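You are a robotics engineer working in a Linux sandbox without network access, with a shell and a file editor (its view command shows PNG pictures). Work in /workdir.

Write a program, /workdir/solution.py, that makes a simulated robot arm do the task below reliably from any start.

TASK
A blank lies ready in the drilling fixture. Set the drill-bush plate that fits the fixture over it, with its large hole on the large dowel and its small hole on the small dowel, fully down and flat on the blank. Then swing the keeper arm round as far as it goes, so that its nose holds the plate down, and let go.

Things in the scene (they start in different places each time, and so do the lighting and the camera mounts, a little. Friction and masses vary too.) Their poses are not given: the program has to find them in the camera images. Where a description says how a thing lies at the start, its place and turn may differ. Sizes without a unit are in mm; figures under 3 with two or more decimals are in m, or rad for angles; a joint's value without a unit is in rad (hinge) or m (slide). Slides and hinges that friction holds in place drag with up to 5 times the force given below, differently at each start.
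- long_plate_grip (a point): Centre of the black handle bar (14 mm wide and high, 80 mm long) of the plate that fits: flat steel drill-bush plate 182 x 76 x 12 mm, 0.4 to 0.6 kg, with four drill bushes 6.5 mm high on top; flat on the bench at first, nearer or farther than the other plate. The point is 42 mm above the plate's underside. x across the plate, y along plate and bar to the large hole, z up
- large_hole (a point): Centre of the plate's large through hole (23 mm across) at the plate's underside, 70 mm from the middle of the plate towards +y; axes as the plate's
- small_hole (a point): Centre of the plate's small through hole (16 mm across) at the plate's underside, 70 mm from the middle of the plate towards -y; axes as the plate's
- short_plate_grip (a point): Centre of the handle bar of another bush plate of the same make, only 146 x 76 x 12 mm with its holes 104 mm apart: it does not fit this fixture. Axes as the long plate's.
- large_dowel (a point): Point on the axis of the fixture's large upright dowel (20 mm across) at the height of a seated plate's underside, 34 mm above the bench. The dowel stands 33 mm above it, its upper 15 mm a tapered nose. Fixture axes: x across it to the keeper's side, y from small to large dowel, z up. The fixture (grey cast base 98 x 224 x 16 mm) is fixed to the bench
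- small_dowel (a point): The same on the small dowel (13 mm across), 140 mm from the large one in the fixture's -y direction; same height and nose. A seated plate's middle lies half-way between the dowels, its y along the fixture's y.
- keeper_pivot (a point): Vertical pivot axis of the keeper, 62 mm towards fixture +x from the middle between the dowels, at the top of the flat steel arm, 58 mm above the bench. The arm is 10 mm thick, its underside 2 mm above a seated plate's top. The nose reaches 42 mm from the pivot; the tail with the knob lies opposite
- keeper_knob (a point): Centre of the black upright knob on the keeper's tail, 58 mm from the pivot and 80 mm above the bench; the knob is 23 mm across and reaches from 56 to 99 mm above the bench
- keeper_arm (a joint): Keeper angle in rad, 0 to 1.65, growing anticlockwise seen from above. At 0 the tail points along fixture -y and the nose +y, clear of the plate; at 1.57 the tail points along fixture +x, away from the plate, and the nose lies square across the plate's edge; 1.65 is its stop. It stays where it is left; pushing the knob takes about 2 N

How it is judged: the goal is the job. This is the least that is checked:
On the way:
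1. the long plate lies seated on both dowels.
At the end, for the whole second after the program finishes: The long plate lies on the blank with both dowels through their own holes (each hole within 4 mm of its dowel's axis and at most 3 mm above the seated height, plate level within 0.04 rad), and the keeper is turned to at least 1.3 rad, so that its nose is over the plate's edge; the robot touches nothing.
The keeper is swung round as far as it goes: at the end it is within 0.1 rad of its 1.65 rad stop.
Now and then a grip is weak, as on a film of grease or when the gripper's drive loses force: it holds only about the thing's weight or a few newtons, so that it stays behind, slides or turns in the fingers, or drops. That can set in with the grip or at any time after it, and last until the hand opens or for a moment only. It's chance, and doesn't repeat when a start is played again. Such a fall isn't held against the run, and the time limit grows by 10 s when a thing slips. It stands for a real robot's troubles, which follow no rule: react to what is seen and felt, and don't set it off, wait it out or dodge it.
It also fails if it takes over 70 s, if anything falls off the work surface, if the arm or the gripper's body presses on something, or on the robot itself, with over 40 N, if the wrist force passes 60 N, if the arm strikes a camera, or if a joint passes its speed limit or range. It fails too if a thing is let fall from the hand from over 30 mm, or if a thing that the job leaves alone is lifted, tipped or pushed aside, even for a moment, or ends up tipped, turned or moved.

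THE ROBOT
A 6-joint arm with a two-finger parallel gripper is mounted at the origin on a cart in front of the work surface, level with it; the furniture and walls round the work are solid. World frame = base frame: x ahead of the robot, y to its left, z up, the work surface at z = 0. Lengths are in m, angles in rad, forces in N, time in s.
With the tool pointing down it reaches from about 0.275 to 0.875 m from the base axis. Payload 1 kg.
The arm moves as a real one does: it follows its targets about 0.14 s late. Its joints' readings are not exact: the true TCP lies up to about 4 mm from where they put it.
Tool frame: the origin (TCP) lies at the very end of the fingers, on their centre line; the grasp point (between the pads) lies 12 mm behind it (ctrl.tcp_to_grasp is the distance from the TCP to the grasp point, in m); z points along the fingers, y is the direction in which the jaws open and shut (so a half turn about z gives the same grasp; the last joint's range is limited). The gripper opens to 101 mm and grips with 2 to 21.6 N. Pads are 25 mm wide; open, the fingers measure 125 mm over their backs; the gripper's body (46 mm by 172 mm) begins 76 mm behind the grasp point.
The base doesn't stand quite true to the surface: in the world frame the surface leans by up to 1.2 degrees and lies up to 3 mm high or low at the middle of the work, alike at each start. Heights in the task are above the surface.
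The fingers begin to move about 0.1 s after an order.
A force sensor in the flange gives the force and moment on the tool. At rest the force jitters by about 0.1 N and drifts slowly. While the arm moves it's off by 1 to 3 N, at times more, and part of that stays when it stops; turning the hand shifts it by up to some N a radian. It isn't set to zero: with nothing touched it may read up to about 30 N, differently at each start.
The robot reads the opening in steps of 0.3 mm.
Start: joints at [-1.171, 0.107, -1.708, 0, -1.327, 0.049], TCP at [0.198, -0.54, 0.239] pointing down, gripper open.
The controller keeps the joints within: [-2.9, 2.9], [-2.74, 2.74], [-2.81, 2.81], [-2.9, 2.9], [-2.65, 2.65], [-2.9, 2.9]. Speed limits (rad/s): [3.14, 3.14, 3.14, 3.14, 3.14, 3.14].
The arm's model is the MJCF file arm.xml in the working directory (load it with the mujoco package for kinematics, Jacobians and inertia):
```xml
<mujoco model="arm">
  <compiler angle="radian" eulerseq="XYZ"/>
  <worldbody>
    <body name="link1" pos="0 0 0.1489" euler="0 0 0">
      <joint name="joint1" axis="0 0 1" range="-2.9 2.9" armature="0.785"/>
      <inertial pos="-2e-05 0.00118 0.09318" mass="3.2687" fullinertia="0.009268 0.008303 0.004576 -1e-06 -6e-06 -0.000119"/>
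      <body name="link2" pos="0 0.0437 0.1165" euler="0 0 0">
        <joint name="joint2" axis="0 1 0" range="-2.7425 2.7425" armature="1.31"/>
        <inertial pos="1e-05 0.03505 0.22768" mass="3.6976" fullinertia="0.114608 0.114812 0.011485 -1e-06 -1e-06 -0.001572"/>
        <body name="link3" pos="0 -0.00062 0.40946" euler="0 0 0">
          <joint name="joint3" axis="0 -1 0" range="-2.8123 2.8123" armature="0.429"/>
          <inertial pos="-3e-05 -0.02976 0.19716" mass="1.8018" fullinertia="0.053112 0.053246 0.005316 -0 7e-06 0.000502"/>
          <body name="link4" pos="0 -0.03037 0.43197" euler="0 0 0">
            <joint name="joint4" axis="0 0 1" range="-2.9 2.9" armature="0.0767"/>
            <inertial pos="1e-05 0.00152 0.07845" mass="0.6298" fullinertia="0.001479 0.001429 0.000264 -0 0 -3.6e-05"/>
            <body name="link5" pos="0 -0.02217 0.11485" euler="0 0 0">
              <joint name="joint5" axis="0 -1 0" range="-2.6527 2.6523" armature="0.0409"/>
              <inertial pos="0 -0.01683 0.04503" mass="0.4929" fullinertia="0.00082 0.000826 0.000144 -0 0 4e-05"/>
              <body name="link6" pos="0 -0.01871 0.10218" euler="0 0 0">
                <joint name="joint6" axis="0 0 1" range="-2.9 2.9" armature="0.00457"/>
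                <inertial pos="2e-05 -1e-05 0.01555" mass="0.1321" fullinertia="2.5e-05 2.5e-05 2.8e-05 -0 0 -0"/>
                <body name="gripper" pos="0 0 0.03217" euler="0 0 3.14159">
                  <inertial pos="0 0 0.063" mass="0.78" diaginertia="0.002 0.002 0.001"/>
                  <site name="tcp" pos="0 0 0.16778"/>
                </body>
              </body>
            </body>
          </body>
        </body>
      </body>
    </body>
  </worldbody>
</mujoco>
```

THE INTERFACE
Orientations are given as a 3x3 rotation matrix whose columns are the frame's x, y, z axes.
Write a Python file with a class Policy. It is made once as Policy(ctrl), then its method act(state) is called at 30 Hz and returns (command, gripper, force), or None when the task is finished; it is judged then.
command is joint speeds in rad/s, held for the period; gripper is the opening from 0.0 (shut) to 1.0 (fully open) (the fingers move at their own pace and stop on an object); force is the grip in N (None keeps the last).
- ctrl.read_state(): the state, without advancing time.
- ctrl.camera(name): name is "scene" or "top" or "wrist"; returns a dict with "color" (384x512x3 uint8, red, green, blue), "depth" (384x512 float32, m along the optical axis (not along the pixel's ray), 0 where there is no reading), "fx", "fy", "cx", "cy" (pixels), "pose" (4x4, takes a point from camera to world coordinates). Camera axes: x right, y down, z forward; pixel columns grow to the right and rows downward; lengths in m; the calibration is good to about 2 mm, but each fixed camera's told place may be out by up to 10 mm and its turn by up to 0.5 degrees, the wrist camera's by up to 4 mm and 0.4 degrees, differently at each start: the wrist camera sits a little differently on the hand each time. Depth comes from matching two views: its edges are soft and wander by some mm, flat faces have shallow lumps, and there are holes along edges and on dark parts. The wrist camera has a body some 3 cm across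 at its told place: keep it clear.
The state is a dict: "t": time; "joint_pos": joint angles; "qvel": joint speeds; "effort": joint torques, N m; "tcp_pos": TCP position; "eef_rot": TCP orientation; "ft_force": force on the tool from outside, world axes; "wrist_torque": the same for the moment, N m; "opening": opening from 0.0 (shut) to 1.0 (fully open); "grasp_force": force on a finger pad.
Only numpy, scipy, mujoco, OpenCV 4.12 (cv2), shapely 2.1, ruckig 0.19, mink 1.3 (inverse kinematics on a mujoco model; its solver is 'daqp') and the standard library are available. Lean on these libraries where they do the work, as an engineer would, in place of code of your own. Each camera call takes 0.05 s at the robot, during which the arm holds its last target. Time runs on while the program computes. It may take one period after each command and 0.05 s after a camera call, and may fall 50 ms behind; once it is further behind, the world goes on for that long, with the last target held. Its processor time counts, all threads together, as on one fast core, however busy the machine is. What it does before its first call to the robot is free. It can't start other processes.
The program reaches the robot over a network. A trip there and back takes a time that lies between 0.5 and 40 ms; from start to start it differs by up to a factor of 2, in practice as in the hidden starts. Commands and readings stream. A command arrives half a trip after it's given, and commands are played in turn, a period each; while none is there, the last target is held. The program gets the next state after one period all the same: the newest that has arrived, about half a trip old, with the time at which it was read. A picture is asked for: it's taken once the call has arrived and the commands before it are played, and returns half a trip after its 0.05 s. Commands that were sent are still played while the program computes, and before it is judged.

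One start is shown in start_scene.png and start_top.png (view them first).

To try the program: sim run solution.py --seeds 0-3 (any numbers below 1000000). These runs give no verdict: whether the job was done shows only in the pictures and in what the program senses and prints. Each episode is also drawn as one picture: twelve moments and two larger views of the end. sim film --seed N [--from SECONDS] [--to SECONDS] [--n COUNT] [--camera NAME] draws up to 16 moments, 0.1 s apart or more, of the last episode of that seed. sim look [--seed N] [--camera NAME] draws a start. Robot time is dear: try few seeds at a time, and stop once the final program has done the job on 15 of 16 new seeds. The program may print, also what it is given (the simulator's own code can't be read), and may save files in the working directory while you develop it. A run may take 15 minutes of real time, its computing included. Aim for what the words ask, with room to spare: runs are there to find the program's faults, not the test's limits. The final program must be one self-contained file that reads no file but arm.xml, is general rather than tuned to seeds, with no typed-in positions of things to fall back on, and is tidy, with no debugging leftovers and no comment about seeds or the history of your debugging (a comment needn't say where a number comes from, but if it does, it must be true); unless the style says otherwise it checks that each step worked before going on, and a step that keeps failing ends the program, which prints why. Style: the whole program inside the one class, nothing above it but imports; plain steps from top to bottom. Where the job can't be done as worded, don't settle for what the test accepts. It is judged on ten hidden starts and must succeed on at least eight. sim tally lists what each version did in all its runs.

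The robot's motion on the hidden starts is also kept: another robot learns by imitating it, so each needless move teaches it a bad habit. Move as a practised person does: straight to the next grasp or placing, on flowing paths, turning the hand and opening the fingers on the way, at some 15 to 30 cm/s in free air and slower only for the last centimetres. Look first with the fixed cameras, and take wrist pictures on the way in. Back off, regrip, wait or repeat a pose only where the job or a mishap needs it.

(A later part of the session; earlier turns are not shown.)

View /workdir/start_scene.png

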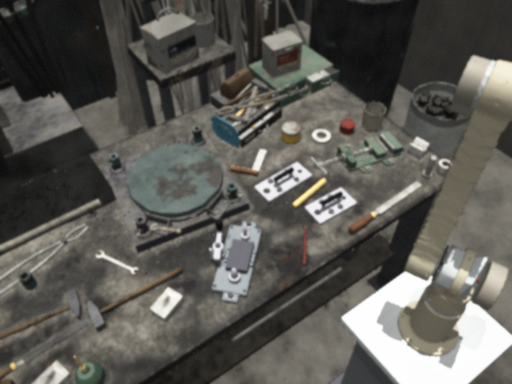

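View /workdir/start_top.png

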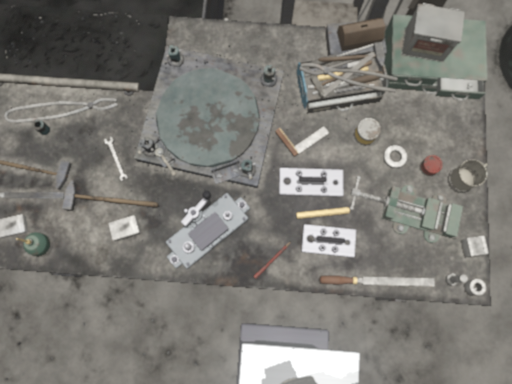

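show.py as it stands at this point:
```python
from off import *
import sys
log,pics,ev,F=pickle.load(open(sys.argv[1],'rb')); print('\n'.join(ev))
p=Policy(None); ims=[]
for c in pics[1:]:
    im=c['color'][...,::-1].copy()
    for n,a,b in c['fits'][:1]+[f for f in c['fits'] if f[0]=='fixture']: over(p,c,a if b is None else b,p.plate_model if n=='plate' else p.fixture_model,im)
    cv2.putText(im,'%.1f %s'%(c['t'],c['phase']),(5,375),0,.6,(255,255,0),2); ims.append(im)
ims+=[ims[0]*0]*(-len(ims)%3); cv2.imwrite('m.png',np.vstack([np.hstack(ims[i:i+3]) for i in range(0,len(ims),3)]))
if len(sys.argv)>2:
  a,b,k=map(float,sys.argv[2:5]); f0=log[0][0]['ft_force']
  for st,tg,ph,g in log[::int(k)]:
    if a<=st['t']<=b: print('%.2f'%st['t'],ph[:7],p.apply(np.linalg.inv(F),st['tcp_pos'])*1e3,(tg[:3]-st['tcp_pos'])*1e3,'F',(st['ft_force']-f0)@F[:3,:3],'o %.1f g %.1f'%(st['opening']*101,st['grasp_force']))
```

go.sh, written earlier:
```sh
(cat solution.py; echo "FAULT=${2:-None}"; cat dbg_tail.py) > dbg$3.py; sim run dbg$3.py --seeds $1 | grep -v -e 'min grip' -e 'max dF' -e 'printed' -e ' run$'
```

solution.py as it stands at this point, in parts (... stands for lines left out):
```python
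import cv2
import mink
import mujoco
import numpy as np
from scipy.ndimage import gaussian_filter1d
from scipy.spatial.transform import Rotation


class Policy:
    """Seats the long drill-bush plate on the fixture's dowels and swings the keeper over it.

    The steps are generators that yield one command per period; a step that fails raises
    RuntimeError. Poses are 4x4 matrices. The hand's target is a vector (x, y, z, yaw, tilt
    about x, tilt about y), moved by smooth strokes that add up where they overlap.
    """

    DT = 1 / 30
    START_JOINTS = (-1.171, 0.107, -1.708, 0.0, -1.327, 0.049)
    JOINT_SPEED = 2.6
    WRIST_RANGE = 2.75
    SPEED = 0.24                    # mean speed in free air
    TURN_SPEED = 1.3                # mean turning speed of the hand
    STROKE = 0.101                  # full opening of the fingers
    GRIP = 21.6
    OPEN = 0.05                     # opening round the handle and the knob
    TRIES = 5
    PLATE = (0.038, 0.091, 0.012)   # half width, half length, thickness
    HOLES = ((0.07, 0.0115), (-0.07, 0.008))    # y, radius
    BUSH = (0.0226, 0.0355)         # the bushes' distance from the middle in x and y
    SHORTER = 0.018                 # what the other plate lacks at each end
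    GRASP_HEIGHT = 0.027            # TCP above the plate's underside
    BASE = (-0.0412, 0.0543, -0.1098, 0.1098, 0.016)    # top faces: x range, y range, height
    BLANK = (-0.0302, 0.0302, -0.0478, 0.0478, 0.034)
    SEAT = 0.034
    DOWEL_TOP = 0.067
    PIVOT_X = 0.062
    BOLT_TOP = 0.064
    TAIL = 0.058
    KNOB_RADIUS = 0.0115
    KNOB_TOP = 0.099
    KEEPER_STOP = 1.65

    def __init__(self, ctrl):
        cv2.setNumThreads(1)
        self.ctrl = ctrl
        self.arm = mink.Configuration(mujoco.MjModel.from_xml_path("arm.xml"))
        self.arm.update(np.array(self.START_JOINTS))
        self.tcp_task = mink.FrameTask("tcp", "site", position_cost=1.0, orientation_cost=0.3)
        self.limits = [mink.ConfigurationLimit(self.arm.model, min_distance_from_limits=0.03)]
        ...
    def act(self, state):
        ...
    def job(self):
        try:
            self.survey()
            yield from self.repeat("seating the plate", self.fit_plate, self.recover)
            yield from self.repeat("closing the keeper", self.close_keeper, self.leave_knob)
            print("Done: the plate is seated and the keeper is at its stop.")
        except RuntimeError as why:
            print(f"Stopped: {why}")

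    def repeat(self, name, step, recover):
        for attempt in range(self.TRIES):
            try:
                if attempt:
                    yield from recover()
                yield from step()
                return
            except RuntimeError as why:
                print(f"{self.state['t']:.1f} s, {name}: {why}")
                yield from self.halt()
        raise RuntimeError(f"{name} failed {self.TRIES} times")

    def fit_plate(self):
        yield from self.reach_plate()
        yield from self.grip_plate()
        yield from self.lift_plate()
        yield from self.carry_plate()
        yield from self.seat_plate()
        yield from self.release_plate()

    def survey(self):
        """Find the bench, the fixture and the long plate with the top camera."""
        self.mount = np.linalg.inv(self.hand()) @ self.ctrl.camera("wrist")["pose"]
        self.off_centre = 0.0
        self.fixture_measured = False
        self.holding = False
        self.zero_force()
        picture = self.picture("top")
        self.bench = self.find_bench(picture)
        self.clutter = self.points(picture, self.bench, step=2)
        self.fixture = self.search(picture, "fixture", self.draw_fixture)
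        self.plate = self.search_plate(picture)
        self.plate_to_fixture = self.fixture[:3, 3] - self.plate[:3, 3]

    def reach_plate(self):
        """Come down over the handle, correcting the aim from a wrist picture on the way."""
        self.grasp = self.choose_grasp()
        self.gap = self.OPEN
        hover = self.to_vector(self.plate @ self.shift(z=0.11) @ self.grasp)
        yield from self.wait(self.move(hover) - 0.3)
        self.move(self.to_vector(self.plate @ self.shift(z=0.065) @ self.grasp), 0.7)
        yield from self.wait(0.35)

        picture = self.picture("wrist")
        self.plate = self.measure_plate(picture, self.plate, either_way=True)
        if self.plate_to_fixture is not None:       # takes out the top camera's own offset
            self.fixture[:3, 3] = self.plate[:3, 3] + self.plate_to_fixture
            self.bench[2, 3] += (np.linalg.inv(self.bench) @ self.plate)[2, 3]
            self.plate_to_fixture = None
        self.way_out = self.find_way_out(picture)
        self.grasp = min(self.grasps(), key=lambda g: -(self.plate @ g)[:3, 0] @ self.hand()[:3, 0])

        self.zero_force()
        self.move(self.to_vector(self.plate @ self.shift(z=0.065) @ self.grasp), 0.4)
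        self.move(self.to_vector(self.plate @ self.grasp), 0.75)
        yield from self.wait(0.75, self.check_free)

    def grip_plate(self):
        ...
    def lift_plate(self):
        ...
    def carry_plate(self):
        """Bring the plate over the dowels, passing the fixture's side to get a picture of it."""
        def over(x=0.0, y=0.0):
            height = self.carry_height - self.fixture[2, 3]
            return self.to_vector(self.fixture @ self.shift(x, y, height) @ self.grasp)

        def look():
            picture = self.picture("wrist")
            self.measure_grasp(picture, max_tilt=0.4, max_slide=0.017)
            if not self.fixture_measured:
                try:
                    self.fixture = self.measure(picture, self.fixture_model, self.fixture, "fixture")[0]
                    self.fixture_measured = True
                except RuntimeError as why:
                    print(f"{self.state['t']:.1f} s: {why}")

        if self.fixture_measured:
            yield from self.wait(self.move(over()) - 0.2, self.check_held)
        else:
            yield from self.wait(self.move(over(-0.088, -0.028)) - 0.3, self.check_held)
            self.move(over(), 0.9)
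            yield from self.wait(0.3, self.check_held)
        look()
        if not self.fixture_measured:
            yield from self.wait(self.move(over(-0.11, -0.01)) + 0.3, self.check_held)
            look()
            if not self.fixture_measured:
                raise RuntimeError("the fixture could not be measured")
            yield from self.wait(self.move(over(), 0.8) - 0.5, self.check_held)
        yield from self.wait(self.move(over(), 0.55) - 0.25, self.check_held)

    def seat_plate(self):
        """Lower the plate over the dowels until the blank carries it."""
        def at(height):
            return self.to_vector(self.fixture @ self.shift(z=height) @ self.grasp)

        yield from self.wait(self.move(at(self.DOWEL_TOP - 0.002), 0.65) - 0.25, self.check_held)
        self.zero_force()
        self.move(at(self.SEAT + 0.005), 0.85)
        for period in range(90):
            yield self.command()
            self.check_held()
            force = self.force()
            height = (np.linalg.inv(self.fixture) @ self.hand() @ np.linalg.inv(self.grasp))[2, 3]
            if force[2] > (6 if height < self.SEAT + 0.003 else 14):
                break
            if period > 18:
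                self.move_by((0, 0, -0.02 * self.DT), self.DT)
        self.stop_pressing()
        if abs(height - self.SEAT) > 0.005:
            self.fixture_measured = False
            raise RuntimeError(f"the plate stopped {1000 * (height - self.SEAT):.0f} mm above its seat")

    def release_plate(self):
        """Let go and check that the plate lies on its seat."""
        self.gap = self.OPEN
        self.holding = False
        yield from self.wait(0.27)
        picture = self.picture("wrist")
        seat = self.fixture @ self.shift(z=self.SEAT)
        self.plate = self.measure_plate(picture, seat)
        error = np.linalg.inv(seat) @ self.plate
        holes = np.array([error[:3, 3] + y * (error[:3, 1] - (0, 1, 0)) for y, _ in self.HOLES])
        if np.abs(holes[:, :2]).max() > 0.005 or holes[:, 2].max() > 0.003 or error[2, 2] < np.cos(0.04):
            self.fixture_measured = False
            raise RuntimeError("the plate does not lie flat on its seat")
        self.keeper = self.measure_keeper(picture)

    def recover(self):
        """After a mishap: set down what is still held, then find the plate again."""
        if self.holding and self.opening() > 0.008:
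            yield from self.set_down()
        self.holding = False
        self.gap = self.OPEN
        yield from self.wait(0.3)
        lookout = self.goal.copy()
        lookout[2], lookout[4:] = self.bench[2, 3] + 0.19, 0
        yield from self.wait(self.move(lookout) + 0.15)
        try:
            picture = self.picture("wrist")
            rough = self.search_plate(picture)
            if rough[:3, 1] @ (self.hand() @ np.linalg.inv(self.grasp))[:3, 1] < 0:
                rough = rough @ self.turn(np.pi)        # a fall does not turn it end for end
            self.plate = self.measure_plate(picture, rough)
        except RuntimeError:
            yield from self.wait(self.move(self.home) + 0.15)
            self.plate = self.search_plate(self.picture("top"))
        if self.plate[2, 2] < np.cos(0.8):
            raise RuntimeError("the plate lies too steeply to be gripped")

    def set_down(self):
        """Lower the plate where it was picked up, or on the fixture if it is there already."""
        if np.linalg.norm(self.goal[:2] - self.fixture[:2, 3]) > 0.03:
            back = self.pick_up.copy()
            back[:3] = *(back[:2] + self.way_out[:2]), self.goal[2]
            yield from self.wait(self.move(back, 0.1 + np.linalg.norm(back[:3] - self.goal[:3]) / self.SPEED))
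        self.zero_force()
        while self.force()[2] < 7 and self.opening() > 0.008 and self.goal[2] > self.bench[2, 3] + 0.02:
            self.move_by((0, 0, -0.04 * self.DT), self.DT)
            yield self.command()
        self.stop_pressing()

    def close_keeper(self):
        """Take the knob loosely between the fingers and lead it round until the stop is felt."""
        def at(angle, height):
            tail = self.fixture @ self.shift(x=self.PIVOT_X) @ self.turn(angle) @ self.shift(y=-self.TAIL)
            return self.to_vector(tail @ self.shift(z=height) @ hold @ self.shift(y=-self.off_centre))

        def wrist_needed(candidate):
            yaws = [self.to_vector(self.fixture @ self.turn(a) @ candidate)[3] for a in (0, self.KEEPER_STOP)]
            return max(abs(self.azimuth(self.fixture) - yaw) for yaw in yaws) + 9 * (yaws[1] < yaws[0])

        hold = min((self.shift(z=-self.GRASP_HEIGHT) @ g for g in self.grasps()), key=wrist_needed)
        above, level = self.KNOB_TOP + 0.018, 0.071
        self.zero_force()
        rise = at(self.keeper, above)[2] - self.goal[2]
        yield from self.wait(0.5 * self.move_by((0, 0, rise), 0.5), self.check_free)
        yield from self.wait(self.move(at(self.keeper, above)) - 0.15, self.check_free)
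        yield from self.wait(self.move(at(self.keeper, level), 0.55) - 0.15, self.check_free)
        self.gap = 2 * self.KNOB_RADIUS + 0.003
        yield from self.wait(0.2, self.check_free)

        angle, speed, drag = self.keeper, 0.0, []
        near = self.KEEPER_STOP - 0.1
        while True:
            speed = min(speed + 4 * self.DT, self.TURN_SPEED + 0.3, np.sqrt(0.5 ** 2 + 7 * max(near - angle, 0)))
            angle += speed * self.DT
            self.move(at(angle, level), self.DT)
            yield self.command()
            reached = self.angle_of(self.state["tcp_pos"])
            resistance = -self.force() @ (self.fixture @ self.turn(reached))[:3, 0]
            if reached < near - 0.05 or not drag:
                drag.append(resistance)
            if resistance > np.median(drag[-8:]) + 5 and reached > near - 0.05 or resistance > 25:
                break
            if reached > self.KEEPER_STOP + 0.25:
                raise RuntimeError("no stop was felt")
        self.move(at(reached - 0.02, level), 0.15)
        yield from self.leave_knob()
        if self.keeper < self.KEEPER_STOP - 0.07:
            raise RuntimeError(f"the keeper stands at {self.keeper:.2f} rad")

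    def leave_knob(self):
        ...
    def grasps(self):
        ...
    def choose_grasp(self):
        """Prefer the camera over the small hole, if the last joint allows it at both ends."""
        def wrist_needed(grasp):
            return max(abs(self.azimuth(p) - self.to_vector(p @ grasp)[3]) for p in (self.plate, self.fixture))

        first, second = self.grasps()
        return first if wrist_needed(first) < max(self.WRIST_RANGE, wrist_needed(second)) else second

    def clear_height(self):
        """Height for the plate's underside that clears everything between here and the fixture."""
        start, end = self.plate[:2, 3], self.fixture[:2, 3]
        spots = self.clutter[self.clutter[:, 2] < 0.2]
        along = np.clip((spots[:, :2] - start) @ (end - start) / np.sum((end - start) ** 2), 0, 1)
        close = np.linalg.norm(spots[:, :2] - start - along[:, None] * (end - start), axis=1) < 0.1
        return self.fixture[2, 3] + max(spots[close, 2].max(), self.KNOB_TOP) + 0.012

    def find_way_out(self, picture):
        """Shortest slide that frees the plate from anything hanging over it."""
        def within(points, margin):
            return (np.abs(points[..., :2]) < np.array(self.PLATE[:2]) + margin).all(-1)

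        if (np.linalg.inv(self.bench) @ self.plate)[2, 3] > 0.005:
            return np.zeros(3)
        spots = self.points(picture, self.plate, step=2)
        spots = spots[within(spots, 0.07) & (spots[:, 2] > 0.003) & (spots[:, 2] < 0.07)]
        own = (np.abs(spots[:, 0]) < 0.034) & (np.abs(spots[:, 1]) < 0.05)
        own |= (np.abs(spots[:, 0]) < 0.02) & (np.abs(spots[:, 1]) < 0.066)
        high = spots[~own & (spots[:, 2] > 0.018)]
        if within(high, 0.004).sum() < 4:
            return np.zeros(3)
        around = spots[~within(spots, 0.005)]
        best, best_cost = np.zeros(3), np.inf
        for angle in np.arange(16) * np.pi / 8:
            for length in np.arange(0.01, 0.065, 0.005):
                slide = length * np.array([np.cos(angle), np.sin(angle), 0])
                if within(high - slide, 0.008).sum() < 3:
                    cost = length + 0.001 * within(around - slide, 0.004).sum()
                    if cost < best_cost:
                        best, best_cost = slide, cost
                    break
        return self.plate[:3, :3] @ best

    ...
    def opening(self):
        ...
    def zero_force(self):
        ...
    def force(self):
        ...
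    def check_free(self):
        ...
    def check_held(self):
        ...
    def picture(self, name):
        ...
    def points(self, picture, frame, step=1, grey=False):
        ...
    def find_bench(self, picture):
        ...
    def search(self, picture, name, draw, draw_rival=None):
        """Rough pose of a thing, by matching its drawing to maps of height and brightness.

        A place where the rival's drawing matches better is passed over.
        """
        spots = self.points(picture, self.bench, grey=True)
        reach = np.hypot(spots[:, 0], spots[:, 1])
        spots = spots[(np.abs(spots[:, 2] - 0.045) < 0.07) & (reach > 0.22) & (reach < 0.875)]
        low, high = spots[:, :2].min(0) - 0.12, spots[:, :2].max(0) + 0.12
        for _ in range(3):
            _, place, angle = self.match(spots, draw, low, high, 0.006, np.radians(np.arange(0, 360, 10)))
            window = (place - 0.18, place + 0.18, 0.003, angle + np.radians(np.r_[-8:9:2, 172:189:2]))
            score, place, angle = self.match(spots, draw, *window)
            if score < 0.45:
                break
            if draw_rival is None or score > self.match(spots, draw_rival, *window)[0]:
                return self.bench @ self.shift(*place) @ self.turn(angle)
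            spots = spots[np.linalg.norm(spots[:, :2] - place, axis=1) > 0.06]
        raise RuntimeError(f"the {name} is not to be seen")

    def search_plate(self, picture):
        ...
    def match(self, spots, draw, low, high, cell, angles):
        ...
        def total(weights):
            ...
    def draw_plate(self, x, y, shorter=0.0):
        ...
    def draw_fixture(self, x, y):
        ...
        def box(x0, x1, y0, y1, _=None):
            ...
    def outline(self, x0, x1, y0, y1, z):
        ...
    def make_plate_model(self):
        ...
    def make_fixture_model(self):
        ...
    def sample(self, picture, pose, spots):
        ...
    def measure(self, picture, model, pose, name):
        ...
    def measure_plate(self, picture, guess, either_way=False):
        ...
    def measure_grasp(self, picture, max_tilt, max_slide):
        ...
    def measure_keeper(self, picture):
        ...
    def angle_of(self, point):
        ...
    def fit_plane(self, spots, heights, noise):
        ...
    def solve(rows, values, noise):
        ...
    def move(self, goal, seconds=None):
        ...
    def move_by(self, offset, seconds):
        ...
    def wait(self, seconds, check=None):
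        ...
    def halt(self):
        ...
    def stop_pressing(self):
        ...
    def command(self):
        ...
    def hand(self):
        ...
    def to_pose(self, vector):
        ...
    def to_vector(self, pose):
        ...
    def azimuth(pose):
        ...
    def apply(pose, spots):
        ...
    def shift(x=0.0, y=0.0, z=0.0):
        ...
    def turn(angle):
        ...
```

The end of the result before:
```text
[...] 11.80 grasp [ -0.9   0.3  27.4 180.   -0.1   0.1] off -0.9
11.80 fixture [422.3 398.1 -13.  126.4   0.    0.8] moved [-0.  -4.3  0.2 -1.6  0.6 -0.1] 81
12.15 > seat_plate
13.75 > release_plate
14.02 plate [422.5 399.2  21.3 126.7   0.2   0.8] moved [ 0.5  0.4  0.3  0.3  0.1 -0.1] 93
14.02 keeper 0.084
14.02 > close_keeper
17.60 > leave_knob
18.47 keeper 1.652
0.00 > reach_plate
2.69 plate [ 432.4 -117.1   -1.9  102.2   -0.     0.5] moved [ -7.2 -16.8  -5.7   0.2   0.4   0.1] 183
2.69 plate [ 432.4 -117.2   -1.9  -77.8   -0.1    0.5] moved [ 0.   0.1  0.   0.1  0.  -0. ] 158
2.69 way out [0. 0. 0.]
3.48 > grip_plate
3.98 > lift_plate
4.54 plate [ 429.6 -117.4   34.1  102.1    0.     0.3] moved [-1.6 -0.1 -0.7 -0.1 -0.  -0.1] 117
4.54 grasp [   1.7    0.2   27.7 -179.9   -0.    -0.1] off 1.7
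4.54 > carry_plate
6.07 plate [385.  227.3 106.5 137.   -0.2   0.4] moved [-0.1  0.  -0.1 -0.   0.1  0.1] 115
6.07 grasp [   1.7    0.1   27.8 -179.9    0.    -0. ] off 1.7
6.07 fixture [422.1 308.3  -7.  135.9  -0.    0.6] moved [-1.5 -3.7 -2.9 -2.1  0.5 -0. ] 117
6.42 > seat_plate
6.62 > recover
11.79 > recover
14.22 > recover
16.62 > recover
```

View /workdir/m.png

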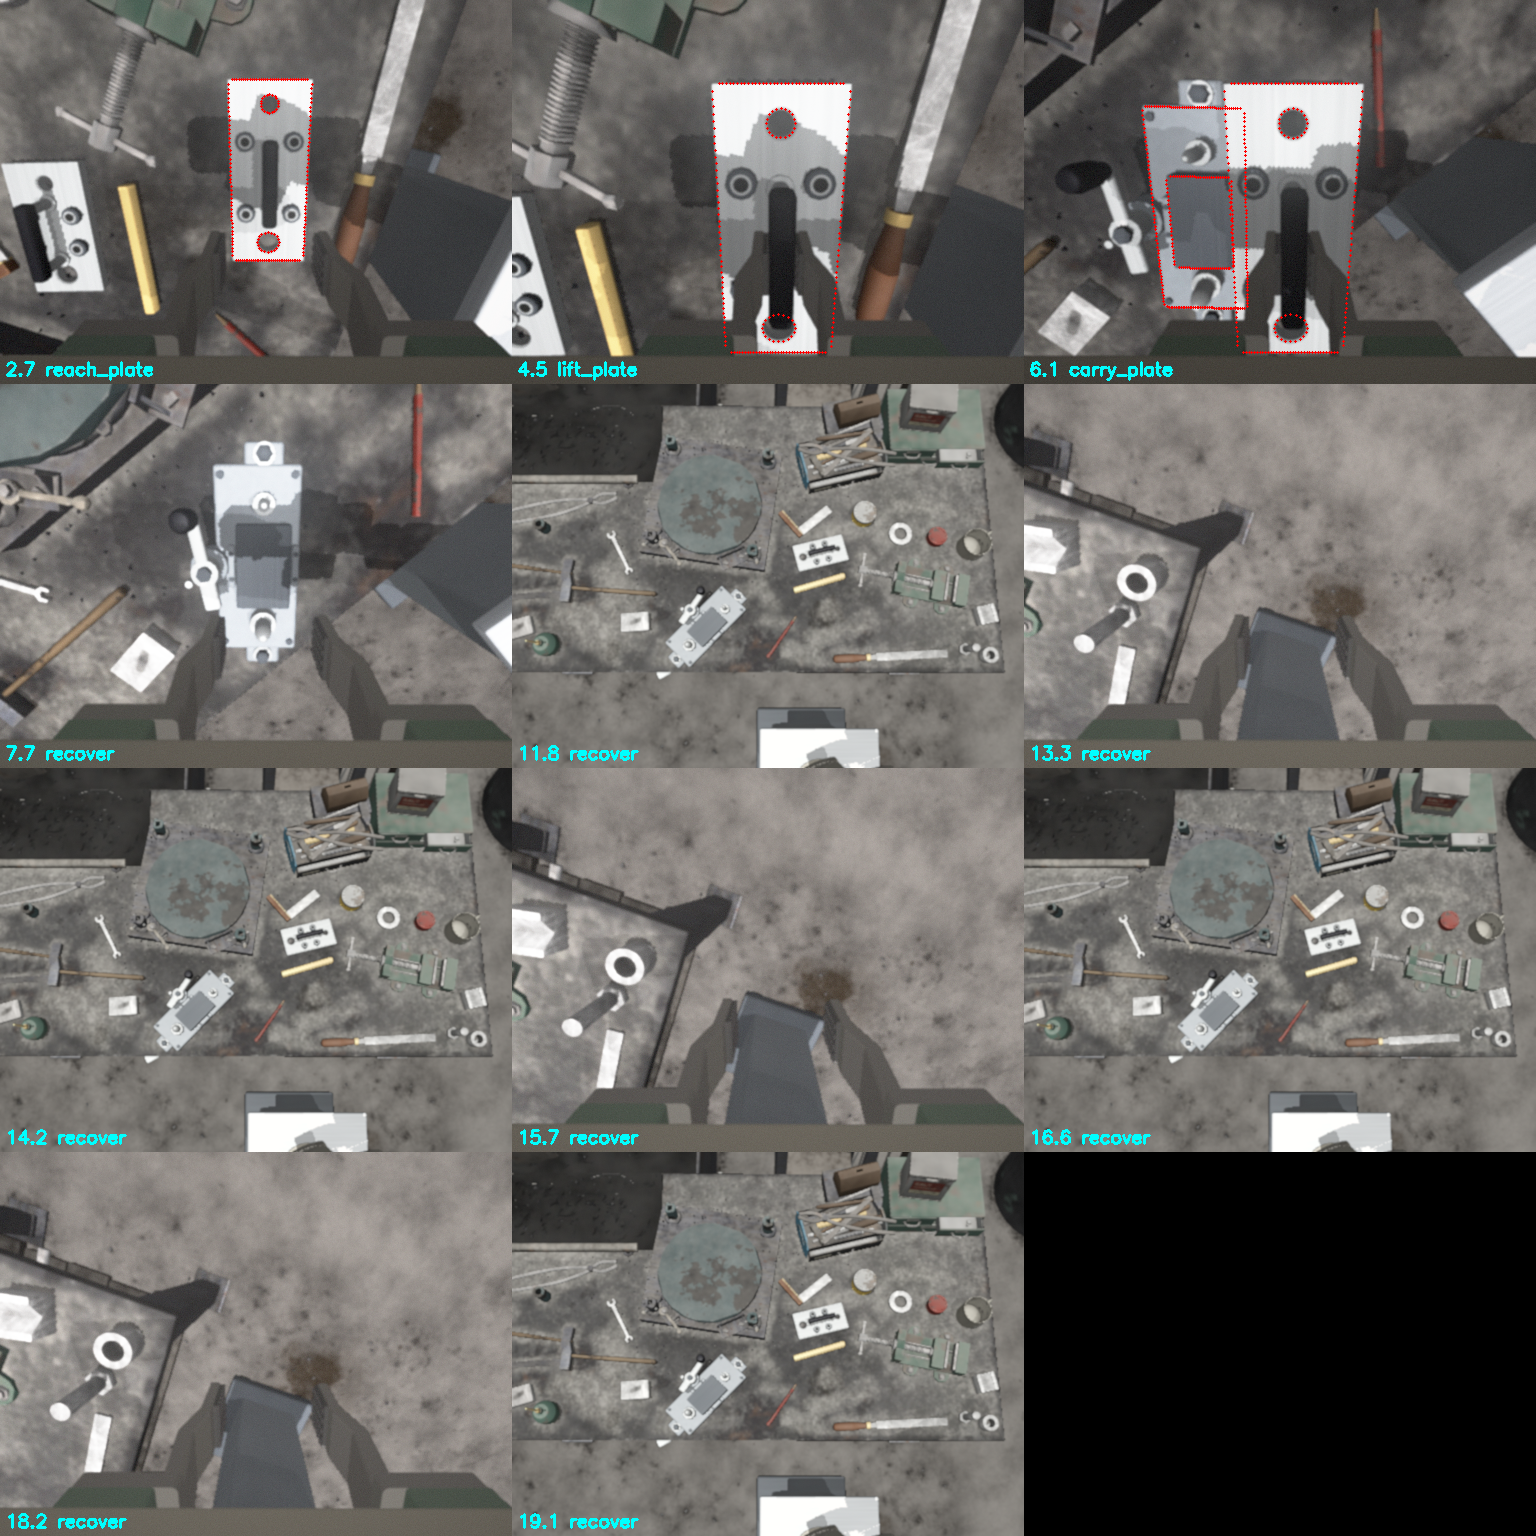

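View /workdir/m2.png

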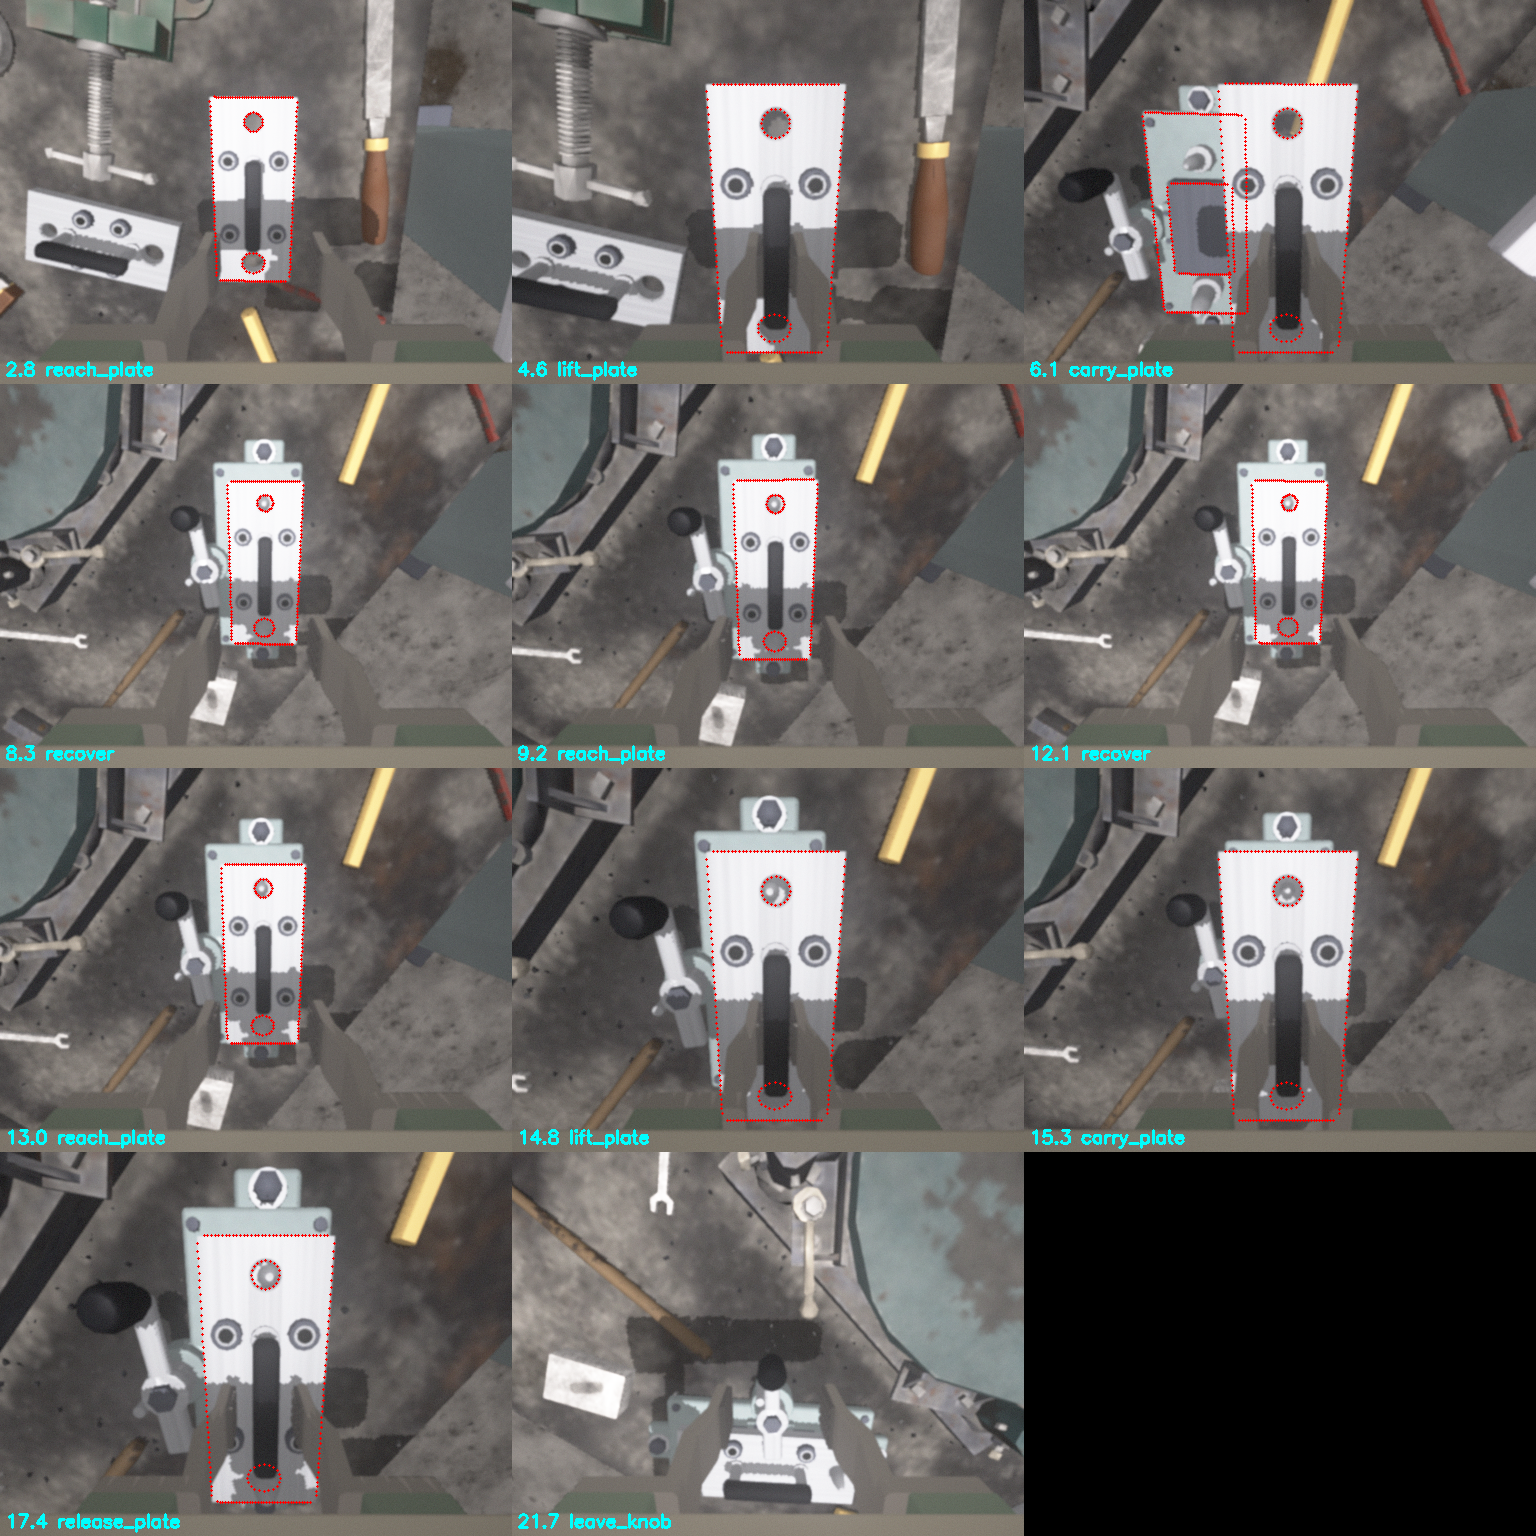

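```bash
cd /workdir; python - <<'E'
exec(open('ed.py').read())
B('    def clear_height','    def find_way_out','''    def clear_height(self):
        """Height for the plate's underside that clears the dowels and everything on the way to them."""
        start = self.plate[:2, 3]
        end = (self.fixture if self.fixture_measured else self.fixture @ self.shift(*self.VIEWPOINT))[:2, 3]
        spots = self.clutter[self.clutter[:, 2] < 0.2]
        along = np.clip((spots[:, :2] - start) @ (end - start) / np.sum((end - start) ** 2), 0, 1)
        close = np.linalg.norm(spots[:, :2] - start - along[:, None] * (end - start), axis=1) < 0.105
        return self.fixture[2, 3] + spots[close, 2].max(initial=self.DOWEL_TOP) + 0.015

''')
R('over(-0.088, -0.028)','over(*self.VIEWPOINT)')
R('over(-0.11, -0.01)','over(self.VIEWPOINT[0] - 0.025)')
R('''    KEEPER_STOP = 1.65
''','''    KEEPER_STOP = 1.65
    VIEWPOINT = (-0.085, -0.018)    # in the fixture's frame: from here the camera sees past the held plate
''')
R('''        yield from self.wait(self.move(at(self.DOWEL_TOP - 0.002), 0.65) - 0.25, self.check_held)
''','''        entry = at(self.DOWEL_TOP - 0.002)
        yield from self.wait(self.move(entry, 0.45 + 5 * abs(self.goal[2] - entry[2])) - 0.25, self.check_held)
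''')
B('        seat = self.fixture @ self.shift(z=self.SEAT)\n        self.plate','    def set_down','''        self.plate = self.measure_plate(picture, self.fixture @ self.shift(z=self.SEAT))
        if not self.confirm_seated(picture):
            self.fixture_measured = False
            raise RuntimeError("the plate does not lie flat on its seat")

    def confirm_seated(self, picture):
        """Whether the plate, as last measured, lies on its seat; if so, note the keeper's angle."""
        error = np.linalg.inv(self.fixture @ self.shift(z=self.SEAT)) @ self.plate
        holes = np.array([error[:3, 3] + y * (error[:3, 1] - (0, 1, 0)) for y, _ in self.HOLES])
        if np.abs(holes[:, :2]).max() < 0.005 and np.abs(holes[:, 2]).max() < 0.003 and error[2, 2] > np.cos(0.035):
            self.keeper = self.measure_keeper(picture)
            self.seated = True
        return self.seated

    def recover(self):
        """After a mishap: set down what is still held, then find the plate again."""
        if self.holding and self.opening() > 0.008:
            yield from self.set_down()
        self.holding = False
        self.gap = self.OPEN
        yield from self.wait(0.25)
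        lookout = self.goal.copy()
        lookout[2], lookout[4:] = self.fixture[2, 3] + 0.175, 0
        yield from self.wait(self.move(lookout) + 0.1)
        try:
            picture = self.picture("wrist")
            rough = self.search_plate(picture)
            if rough[:3, 1] @ (self.hand() @ np.linalg.inv(self.grasp))[:3, 1] < 0:
                rough = rough @ self.turn(np.pi)        # a fall does not turn it end for end
            self.plate = self.measure_plate(picture, rough)
            self.confirm_seated(picture)
        except (LookupError, RuntimeError):
            yield from self.wait(self.move(self.home) + 0.15)
            self.plate = self.search_plate(self.picture("top"))

''')
R('''    def fit_plate(self):
''','''    def fit_plate(self):
        if self.seated:
            return
''')
R('''        self.holding = False
        self.zero_force()''','''        self.holding = False
        self.seated = False
        self.zero_force()''')
R('''        raise RuntimeError(f"the {name} is not to be seen")

    def search_plate''','''        raise LookupError(f"no {name} is to be seen upright on the bench")

    def search_plate''')
R('''        except RuntimeError as why:
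            print(f"Stopped''','''        except (LookupError, RuntimeError) as why:
            print(f"Stopped''')
R('''    RuntimeError. Poses''','''    RuntimeError and is tried again, while a thing that cannot be found (LookupError) ends the job.
    Poses''')
R('''        self.way_out = self.find_way_out(picture)
''','''        if self.plate[2, 2] < np.cos(0.8):
            raise RuntimeError("the plate lies too steeply to be gripped")
        self.way_out = self.find_way_out(picture)
''')
R('''        rise = at(self.keeper, above)[2] - self.goal[2]
        yield from self.wait(0.5 * self.move_by((0, 0, rise), 0.5), self.check_free)
''','''        rise = at(self.keeper, above)[2] - self.goal[2]
        if rise > 0:
            yield from self.wait(0.5 * self.move_by((0, 0, rise), 0.5), self.check_free)
''')
W()
E
sh go.sh 103 "('seat_plate',-0.0,9,2)"; sh go.sh 105 "('carry_plate',1.65,9,2)"; sh go.sh 106 "('seat_plate',0.15,9,2)";  sh go.sh 107 "('carry_plate',0.6,0.09,2)"; sh go.sh 101 "('seat_plate',0.0,0.09,2)"
```

```text
seed 103: ran (13.13 s, 0.64 s of it while the program computed)
  peaks (forces smoothed over 0.04 s; joint_speed as a share of its limit): {'wrist_N': 12.42, 'joint_speed': 0.47}
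    6.8 s, seating the plate: the plate slipped out of the fingers
    Done: the plate is seated and the keeper is at its stop.
    data/r684668279.pkl keeper 1.654
seed 103 drawn, picture: /workdir/pics/film_28_103.png
seed 105: ran (19.15 s, 0.65 s of it while the program computed)
  peaks (forces smoothed over 0.04 s; joint_speed as a share of its limit): {'wrist_N': 10.18, 'joint_speed': 0.48}
    7.4 s, seating the plate: the plate slipped out of the fingers
    Done: the plate is seated and the keeper is at its stop.
    data/r722731648.pkl keeper 1.654
seed 105 drawn, picture: /workdir/pics/film_29_105.png
seed 106: ran (13.42 s, 0.66 s of it while the program computed)
  peaks (forces smoothed over 0.04 s; joint_speed as a share of its limit): {'wrist_N': 13.6, 'joint_speed': 0.48}
    6.8 s, seating the plate: the plate slipped out of the fingers
    Done: the plate is seated and the keeper is at its stop.
    data/r746719520.pkl keeper 1.653
seed 106 drawn, picture: /workdir/pics/film_30_106.png
seed 107: ran (14.42 s, 0.43 s of it while the program computed)
  peaks (forces smoothed over 0.04 s; joint_speed as a share of its limit): {'wrist_N': 14.06, 'joint_speed': 0.52}
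    Done: the plate is seated and the keeper is at its stop.
    data/r774001399.pkl keeper 1.652
seed 107 drawn, picture: /workdir/pics/film_31_107.png
seed 101: ran (14.89 s, 0.63 s of it while the program computed)
  peaks (forces smoothed over 0.04 s; joint_speed as a share of its limit): {'wrist_N': 24.28, 'joint_speed': 0.48}
    8.1 s, seating the plate: the plate stopped 16 mm above its seat
    Done: the plate is seated and the keeper is at its stop.
    data/r801022257.pkl keeper 1.653
seed 101 drawn, picture: /workdir/pics/film_32_101.png
```

```bash
cd /workdir; python show.py data/r801022257.pkl 6.3 9.5 2; python show.py data/r774001399.pkl | grep -e grasp -e fixture; python show.py data/r722731648.pkl
```

View /workdir/m.png

```text
0.00 > reach_plate
3.23 plate [538.9  -5.   -2.8  83.7  -0.1   0.4] moved [-4.6  3.5  3.2 -0.3  0.5 -0.4] 173
3.23 plate [538.9  -3.7  -2.9 -96.5  -0.1   0.4] moved [ 0.1 -1.3 -0.  -0.2 -0.   0. ] 139
3.23 way out [0. 0. 0.]
4.03 > grip_plate
4.53 > lift_plate
5.09 plate [538.3  -5.3  25.6  83.4  -0.    0.4] moved [-0.  -0.4 -0.3 -0.3  0.1  0. ] 136
5.09 grasp [  -0.     0.4   27.3 -179.7    0.1    0. ] off -0.0
5.09 > carry_plate
6.64 plate [389.9 317.9  74.1 129.2  -0.6   0.7] moved [-0.1  0.1  0.   0.2 -0.1  0. ] 133
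6.64 grasp [   0.1    0.3   27.3 -179.9    0.     0. ] off 0.1
6.64 fixture [436.4 381.9  -7.7 127.5   0.    0.6] moved [-2.4 -2.   2.  -2.5  0.3 -0.6] 86
6.99 > seat_plate
8.26 > recover
8.26 > set_down
9.59 plate [437.4 383.1  25.8 127.6   0.    0.6] moved [-0.8 -0.3 35.6 -0.4  0.3 -0.6] 138
9.59 keeper 0.178
9.59 > close_keeper
12.68 > leave_knob
13.54 keeper 1.653
6.31 carry_p [-98.2 -96.6 108.4] [-19.3  38.8  -2.2] F [ 0.5  1.5 -5.7] o 13.9 g 21.6
6.38 carry_p [-94.9 -77.4 108.1] [-15.4  35.2  -1.7] F [-0.1  0.9 -5.4] o 13.9 g 21.6
6.44 carry_p [-91.6 -60.3 108.2] [-10.1  32.4  -1.6] F [-0.9 -0.5 -6.1] o 13.9 g 21.6
6.51 carry_p [-87.9 -45.4 108.5] [-3.6 29.8 -1.8] F [-1.7  0.5 -5.7] o 13.9 g 21.6
6.58 carry_p [-82.8 -32.6 108.4] [ 3.  25.9 -1.6] F [-1.5  0.8 -5.8] o 13.9 g 21.6
6.64 carry_p [-76.5 -22.5 108.4] [ 9.2 21.1 -1.5] F [-2.3  1.1 -5.4] o 13.9 g 21.6
6.76 carry_p [-62.5 -13.2 108.2] [ 9.5 12.3 -1.2] F [ 1.4  1.  -6.1] o 13.9 g 21.6
6.83 carry_p [-59.  -12.2 108.7] [13.4 16.4 -1.7] F [-2.6 -0.2 -4.7] o 13.9 g 21.6
6.89 carry_p [-51.8 -10.5 107.1] [14.7 17.7 -0.1] F [-1.7  0.2 -5.7] o 13.9 g 21.6
6.96 carry_p [-42.7  -8.7 106.3] [14.3 17.1  0.6] F [-1.   0.2 -6.2] o 13.9 g 21.6
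7.03 seat_pl [-33.8  -7.3 107.2] [13.2 16.2 -0.9] F [-1.4  0.2 -4.2] o 14.2 g 2.0
7.09 seat_pl [-24.6  -5.6 108.3] [11.1 13.9 -3.6] F [-1.9  0.7 -2.2] o 14.5 g 1.3
7.16 seat_pl [-15.4  -4.1 108.8] [ 7.8 10.6 -6.6] F [-2.5  0.3 -2. ] o 13.9 g 21.4
7.22 seat_pl [ -7.3  -2.8 108.1] [ 3.8  6.6 -8.6] F [-0.  -0.1 -3.7] o 13.9 g 21.4
7.29 seat_pl [ -2.9  -1.1 103.5] [ 1.5  2.9 -7.2] F [ 1.1  1.3 -5.1] o 13.9 g 21.5
7.36 seat_pl [-4.  -0.8 98.4] [ 2.6  3.3 -5.8] F [-2.2  0.8 -5.6] o 13.9 g 21.4
7.42 seat_pl [-3.7 -0.6 94.3] [ 2.5  3.  -5.2] F [-1.5  0.2 -6.2] o 13.9 g 21.4
7.49 seat_pl [-1.6 -0.2 92. ] [ 1.   1.4 -5.8] F [-0.7  0.3 -6.3] o 13.9 g 21.4
7.56 seat_pl [-1.  -0.  90.4] [ 0.7  0.8 -7. ] F [-1.9  0.4 -4.5] o 13.9 g 21.4
7.62 seat_pl [-0.9  0.  87.7] [ 0.6  0.7 -7.2] F [-2.4  0.3 -4.8] o 13.9 g 21.3
7.69 seat_pl [-0.9  0.  84.5] [ 0.7  0.8 -7.2] F [-2.   0.3 -5.4] o 13.9 g 21.3
7.76 seat_pl [-0.9  0.  81.7] [ 0.6  0.8 -7.3] F [-2.4 -0.3 -5. ] o 13.9 g 21.3
7.83 seat_pl [-0.9  0.  78.8] [ 0.6  0.8 -7.1] F [-2.5 -0.3 -4.9] o 13.9 g 21.3
7.89 seat_pl [-0.   0.1 77.6] [ 0.   0.2 -8.2] F [-3.5 -0.3 -0.8] o 13.9 g 21.3
7.96 seat_pl [ 1.4  0.1 76.9] [ -1.1  -0.7 -10.6] F [-4.5 -0.1  1.6] o 13.6 g 21.6
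8.03 seat_pl [ 1.4  0.1 76.8] [ -1.1  -0.7 -12.9] F [-7.4 -0.3  8.4] o 13.6 g 21.6
8.09 seat_pl [ 1.4  0.1 76.8] [-0.8 -0.6 -9.6] F [-9.9 -0.  14.4] o 13.9 g 21.6
8.16 seat_pl [ 1.4  0.1 76.8] [-0.3 -0.2 -3.3] F [-11.   -0.5  16.8] o 13.9 g 21.6
8.22 seat_pl [ 1.4  0.1 76.8] [-0. -0.  0.] F [-9.7 -0.5 13.1] o 13.9 g 21.6
8.29 set_dow [ 1.4  0.1 76.8] [-0.  -0.  -2.7] F [-6.9 -0.5  5.6] o 13.6 g 21.6
8.36 set_dow [ 1.4  0.1 76.9] [ 0.  -0.  -5.4] F [-4.9 -0.7  2.3] o 13.6 g 21.6
8.43 set_dow [ 1.4  0.1 76.9] [ 0.  0. -8.] F [-5.5 -0.4  3.8] o 13.6 g 21.6
8.49 set_dow [ 1.4  0.1 76.8] [  0.   -0.  -10.7] F [-7.9 -0.7  8.6] o 13.6 g 21.6
8.56 set_dow [ 1.4  0.1 76.8] [  0.   -0.  -13.3] F [-10.   -0.5  13.7] o 13.9 g 21.6
8.62 set_dow [ 1.4  0.1 76.8] [ -0.   -0.  -10.8] F [-12.3  -0.2  18.4] o 13.9 g 21.6
8.69 set_dow [ 1.4  0.1 76.7] [-0. -0.  0.] F [-14.   -0.5  22. ] o 13.9 g 21.6
8.76 set_dow [ 2.3  0.5 75.5] [-0.5 -0.8  1.3] F [-8.7 -0.4  7.8] o 15.4 g 4.2
8.82 set_dow [ 5.2  1.3 72.3] [-2.3 -3.2  4.5] F [ 0.2  0.7 -2.4] o 22.6 g 0.0
8.89 set_dow [ 5.6  0.7 77.3] [-3.  -3.   0.4] F [-1.7  0.3 -0.2] o 31.7 g 0.0
8.96 set_dow [ 7.9  1.4 80.2] [-4.4 -5.   3.9] F [0.6 0.7 0.7] o 41.0 g 0.0
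9.03 set_dow [ 4.   0.7 79. ] [-1.7 -2.  16.4] F [-0.8  0.1 -0.2] o 47.7 g 0.0
9.09 set_dow [ 0.5  0.4 80.5] [ 0.8  0.3 29.3] F [-0.9  0.2 -2. ] o 49.5 g 0.0
9.16 set_dow [-0.3  0.4 89.5] [ 1.5  0.7 36.4] F [-1.2  0.2 -2.2] o 49.8 g 0.0
9.22 set_dow [  1.1   0.2 103.7] [ 0.2 -0.1 38.2] F [-0.7 -0.3 -1.1] o 50.1 g 0.0
9.29 set_dow [  2.1   0.2 120. ] [-0.6 -0.9 36.5] F [-1.2  0.  -1. ] o 50.1 g 0.0
9.36 set_dow [  2.4   0.1 136.2] [-0.9 -1.2 31.5] F [-0.2  0.8 -1.4] o 50.1 g 0.0
9.43 set_dow [  2.7  -0.  151.5] [-1.2 -1.5 22.6] F [-1.3 -0.2 -1.1] o 50.1 g 0.0
9.49 set_dow [  3.2  -0.  164.6] [-1.6 -1.9 10.4] F [-1.  -0.   0.2] o 50.1 g 0.0
5.42 grasp [  0.9  -0.1  27.7 179.9  -0.    0. ] off 0.9
6.51 grasp [  0.8  -0.2  33.9 179.8  -0.2   0.1] off 0.8
6.51 fixture [462.9 360.3  -8.9 134.1  -0.4   0.6] moved [-3.7 -6.   2.5  0.1 -0.3 -0.3] 96
0.00 > reach_plate
3.57 plate [606.1  13.8  -3.6  87.5  -0.1   0.7] moved [-13.7 -14.1  -3.9  -0.5   0.3   0.4] 181
3.57 plate [605.8  13.6  -3.6 -92.8  -0.2   0.6] moved [ 0.3  0.2 -0.  -0.3  0.1  0. ] 158
3.57 way out [0. 0. 0.]
4.36 > grip_plate
4.86 > lift_plate
5.42 plate [602.2  13.2  25.8  87.7  -0.    0.6] moved [-3.3 -0.6 -0.3  0.3  0.  -0. ] 110
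5.42 grasp [  3.3   0.6  27.3 179.7   0.   -0. ] off 3.3
5.42 > carry_plate
7.08 plate [383.5 319.   77.5 129.1  -0.5   0. ] moved [-0.   0.  -0.  -0.1 -0.  -0. ] 101
7.08 grasp [  3.3   0.7  27.4 179.9   0.   -0.1] off 3.3
7.08 fixture [429.5 381.2  -8.  130.3  -0.2   0.7] moved [-2.6 -3.7 -1.3  0.3  0.5  0.2] 90
7.39 > recover
8.36 plate [365.7 302.4  -7.8 129.4  -0.2   0.7] moved [ 1.4 -2.6 -0.9 -0.6  0.5  0.2] 103
8.36 > reach_plate
9.22 plate [365.7 302.5  -7.3 129.5  -0.2   0.8] moved [0.1 0.1 0.4 0.1 0.  0. ] 163
9.22 plate [365.7 302.3  -7.3 -50.8  -0.1   0.7] moved [ 0.1  0.2 -0.  -0.3 -0.   0. ] 130
9.22 way out [0. 0. 0.]
10.01 > grip_plate
10.51 > lift_plate
11.07 plate [362.5 299.7  26.8 129.8  -0.1   0.7] moved [-3.3 -0.  -0.6  0.3  0.  -0.1] 109
11.07 grasp [  3.3   0.   27.6 179.7   0.   -0.1] off 3.3
11.07 > carry_plate
11.53 plate [393.9 337.7  87.4 129.9  -0.2   0.7] moved [-0.1  0.1  0.1 -0.   0.1  0. ] 101
11.53 grasp [  3.4  -0.   27.5 179.7   0.2  -0.1] off 3.3
11.88 > seat_plate
13.45 > release_plate
13.72 plate [429.7 381.8  25.8 130.2  -0.2   0.6] moved [ 0.3 -0.1 -0.2 -0.1 -0.  -0.1] 89
13.72 keeper 0.027
13.72 > close_keeper
16.93 > leave_knob
17.80 keeper 1.654
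```

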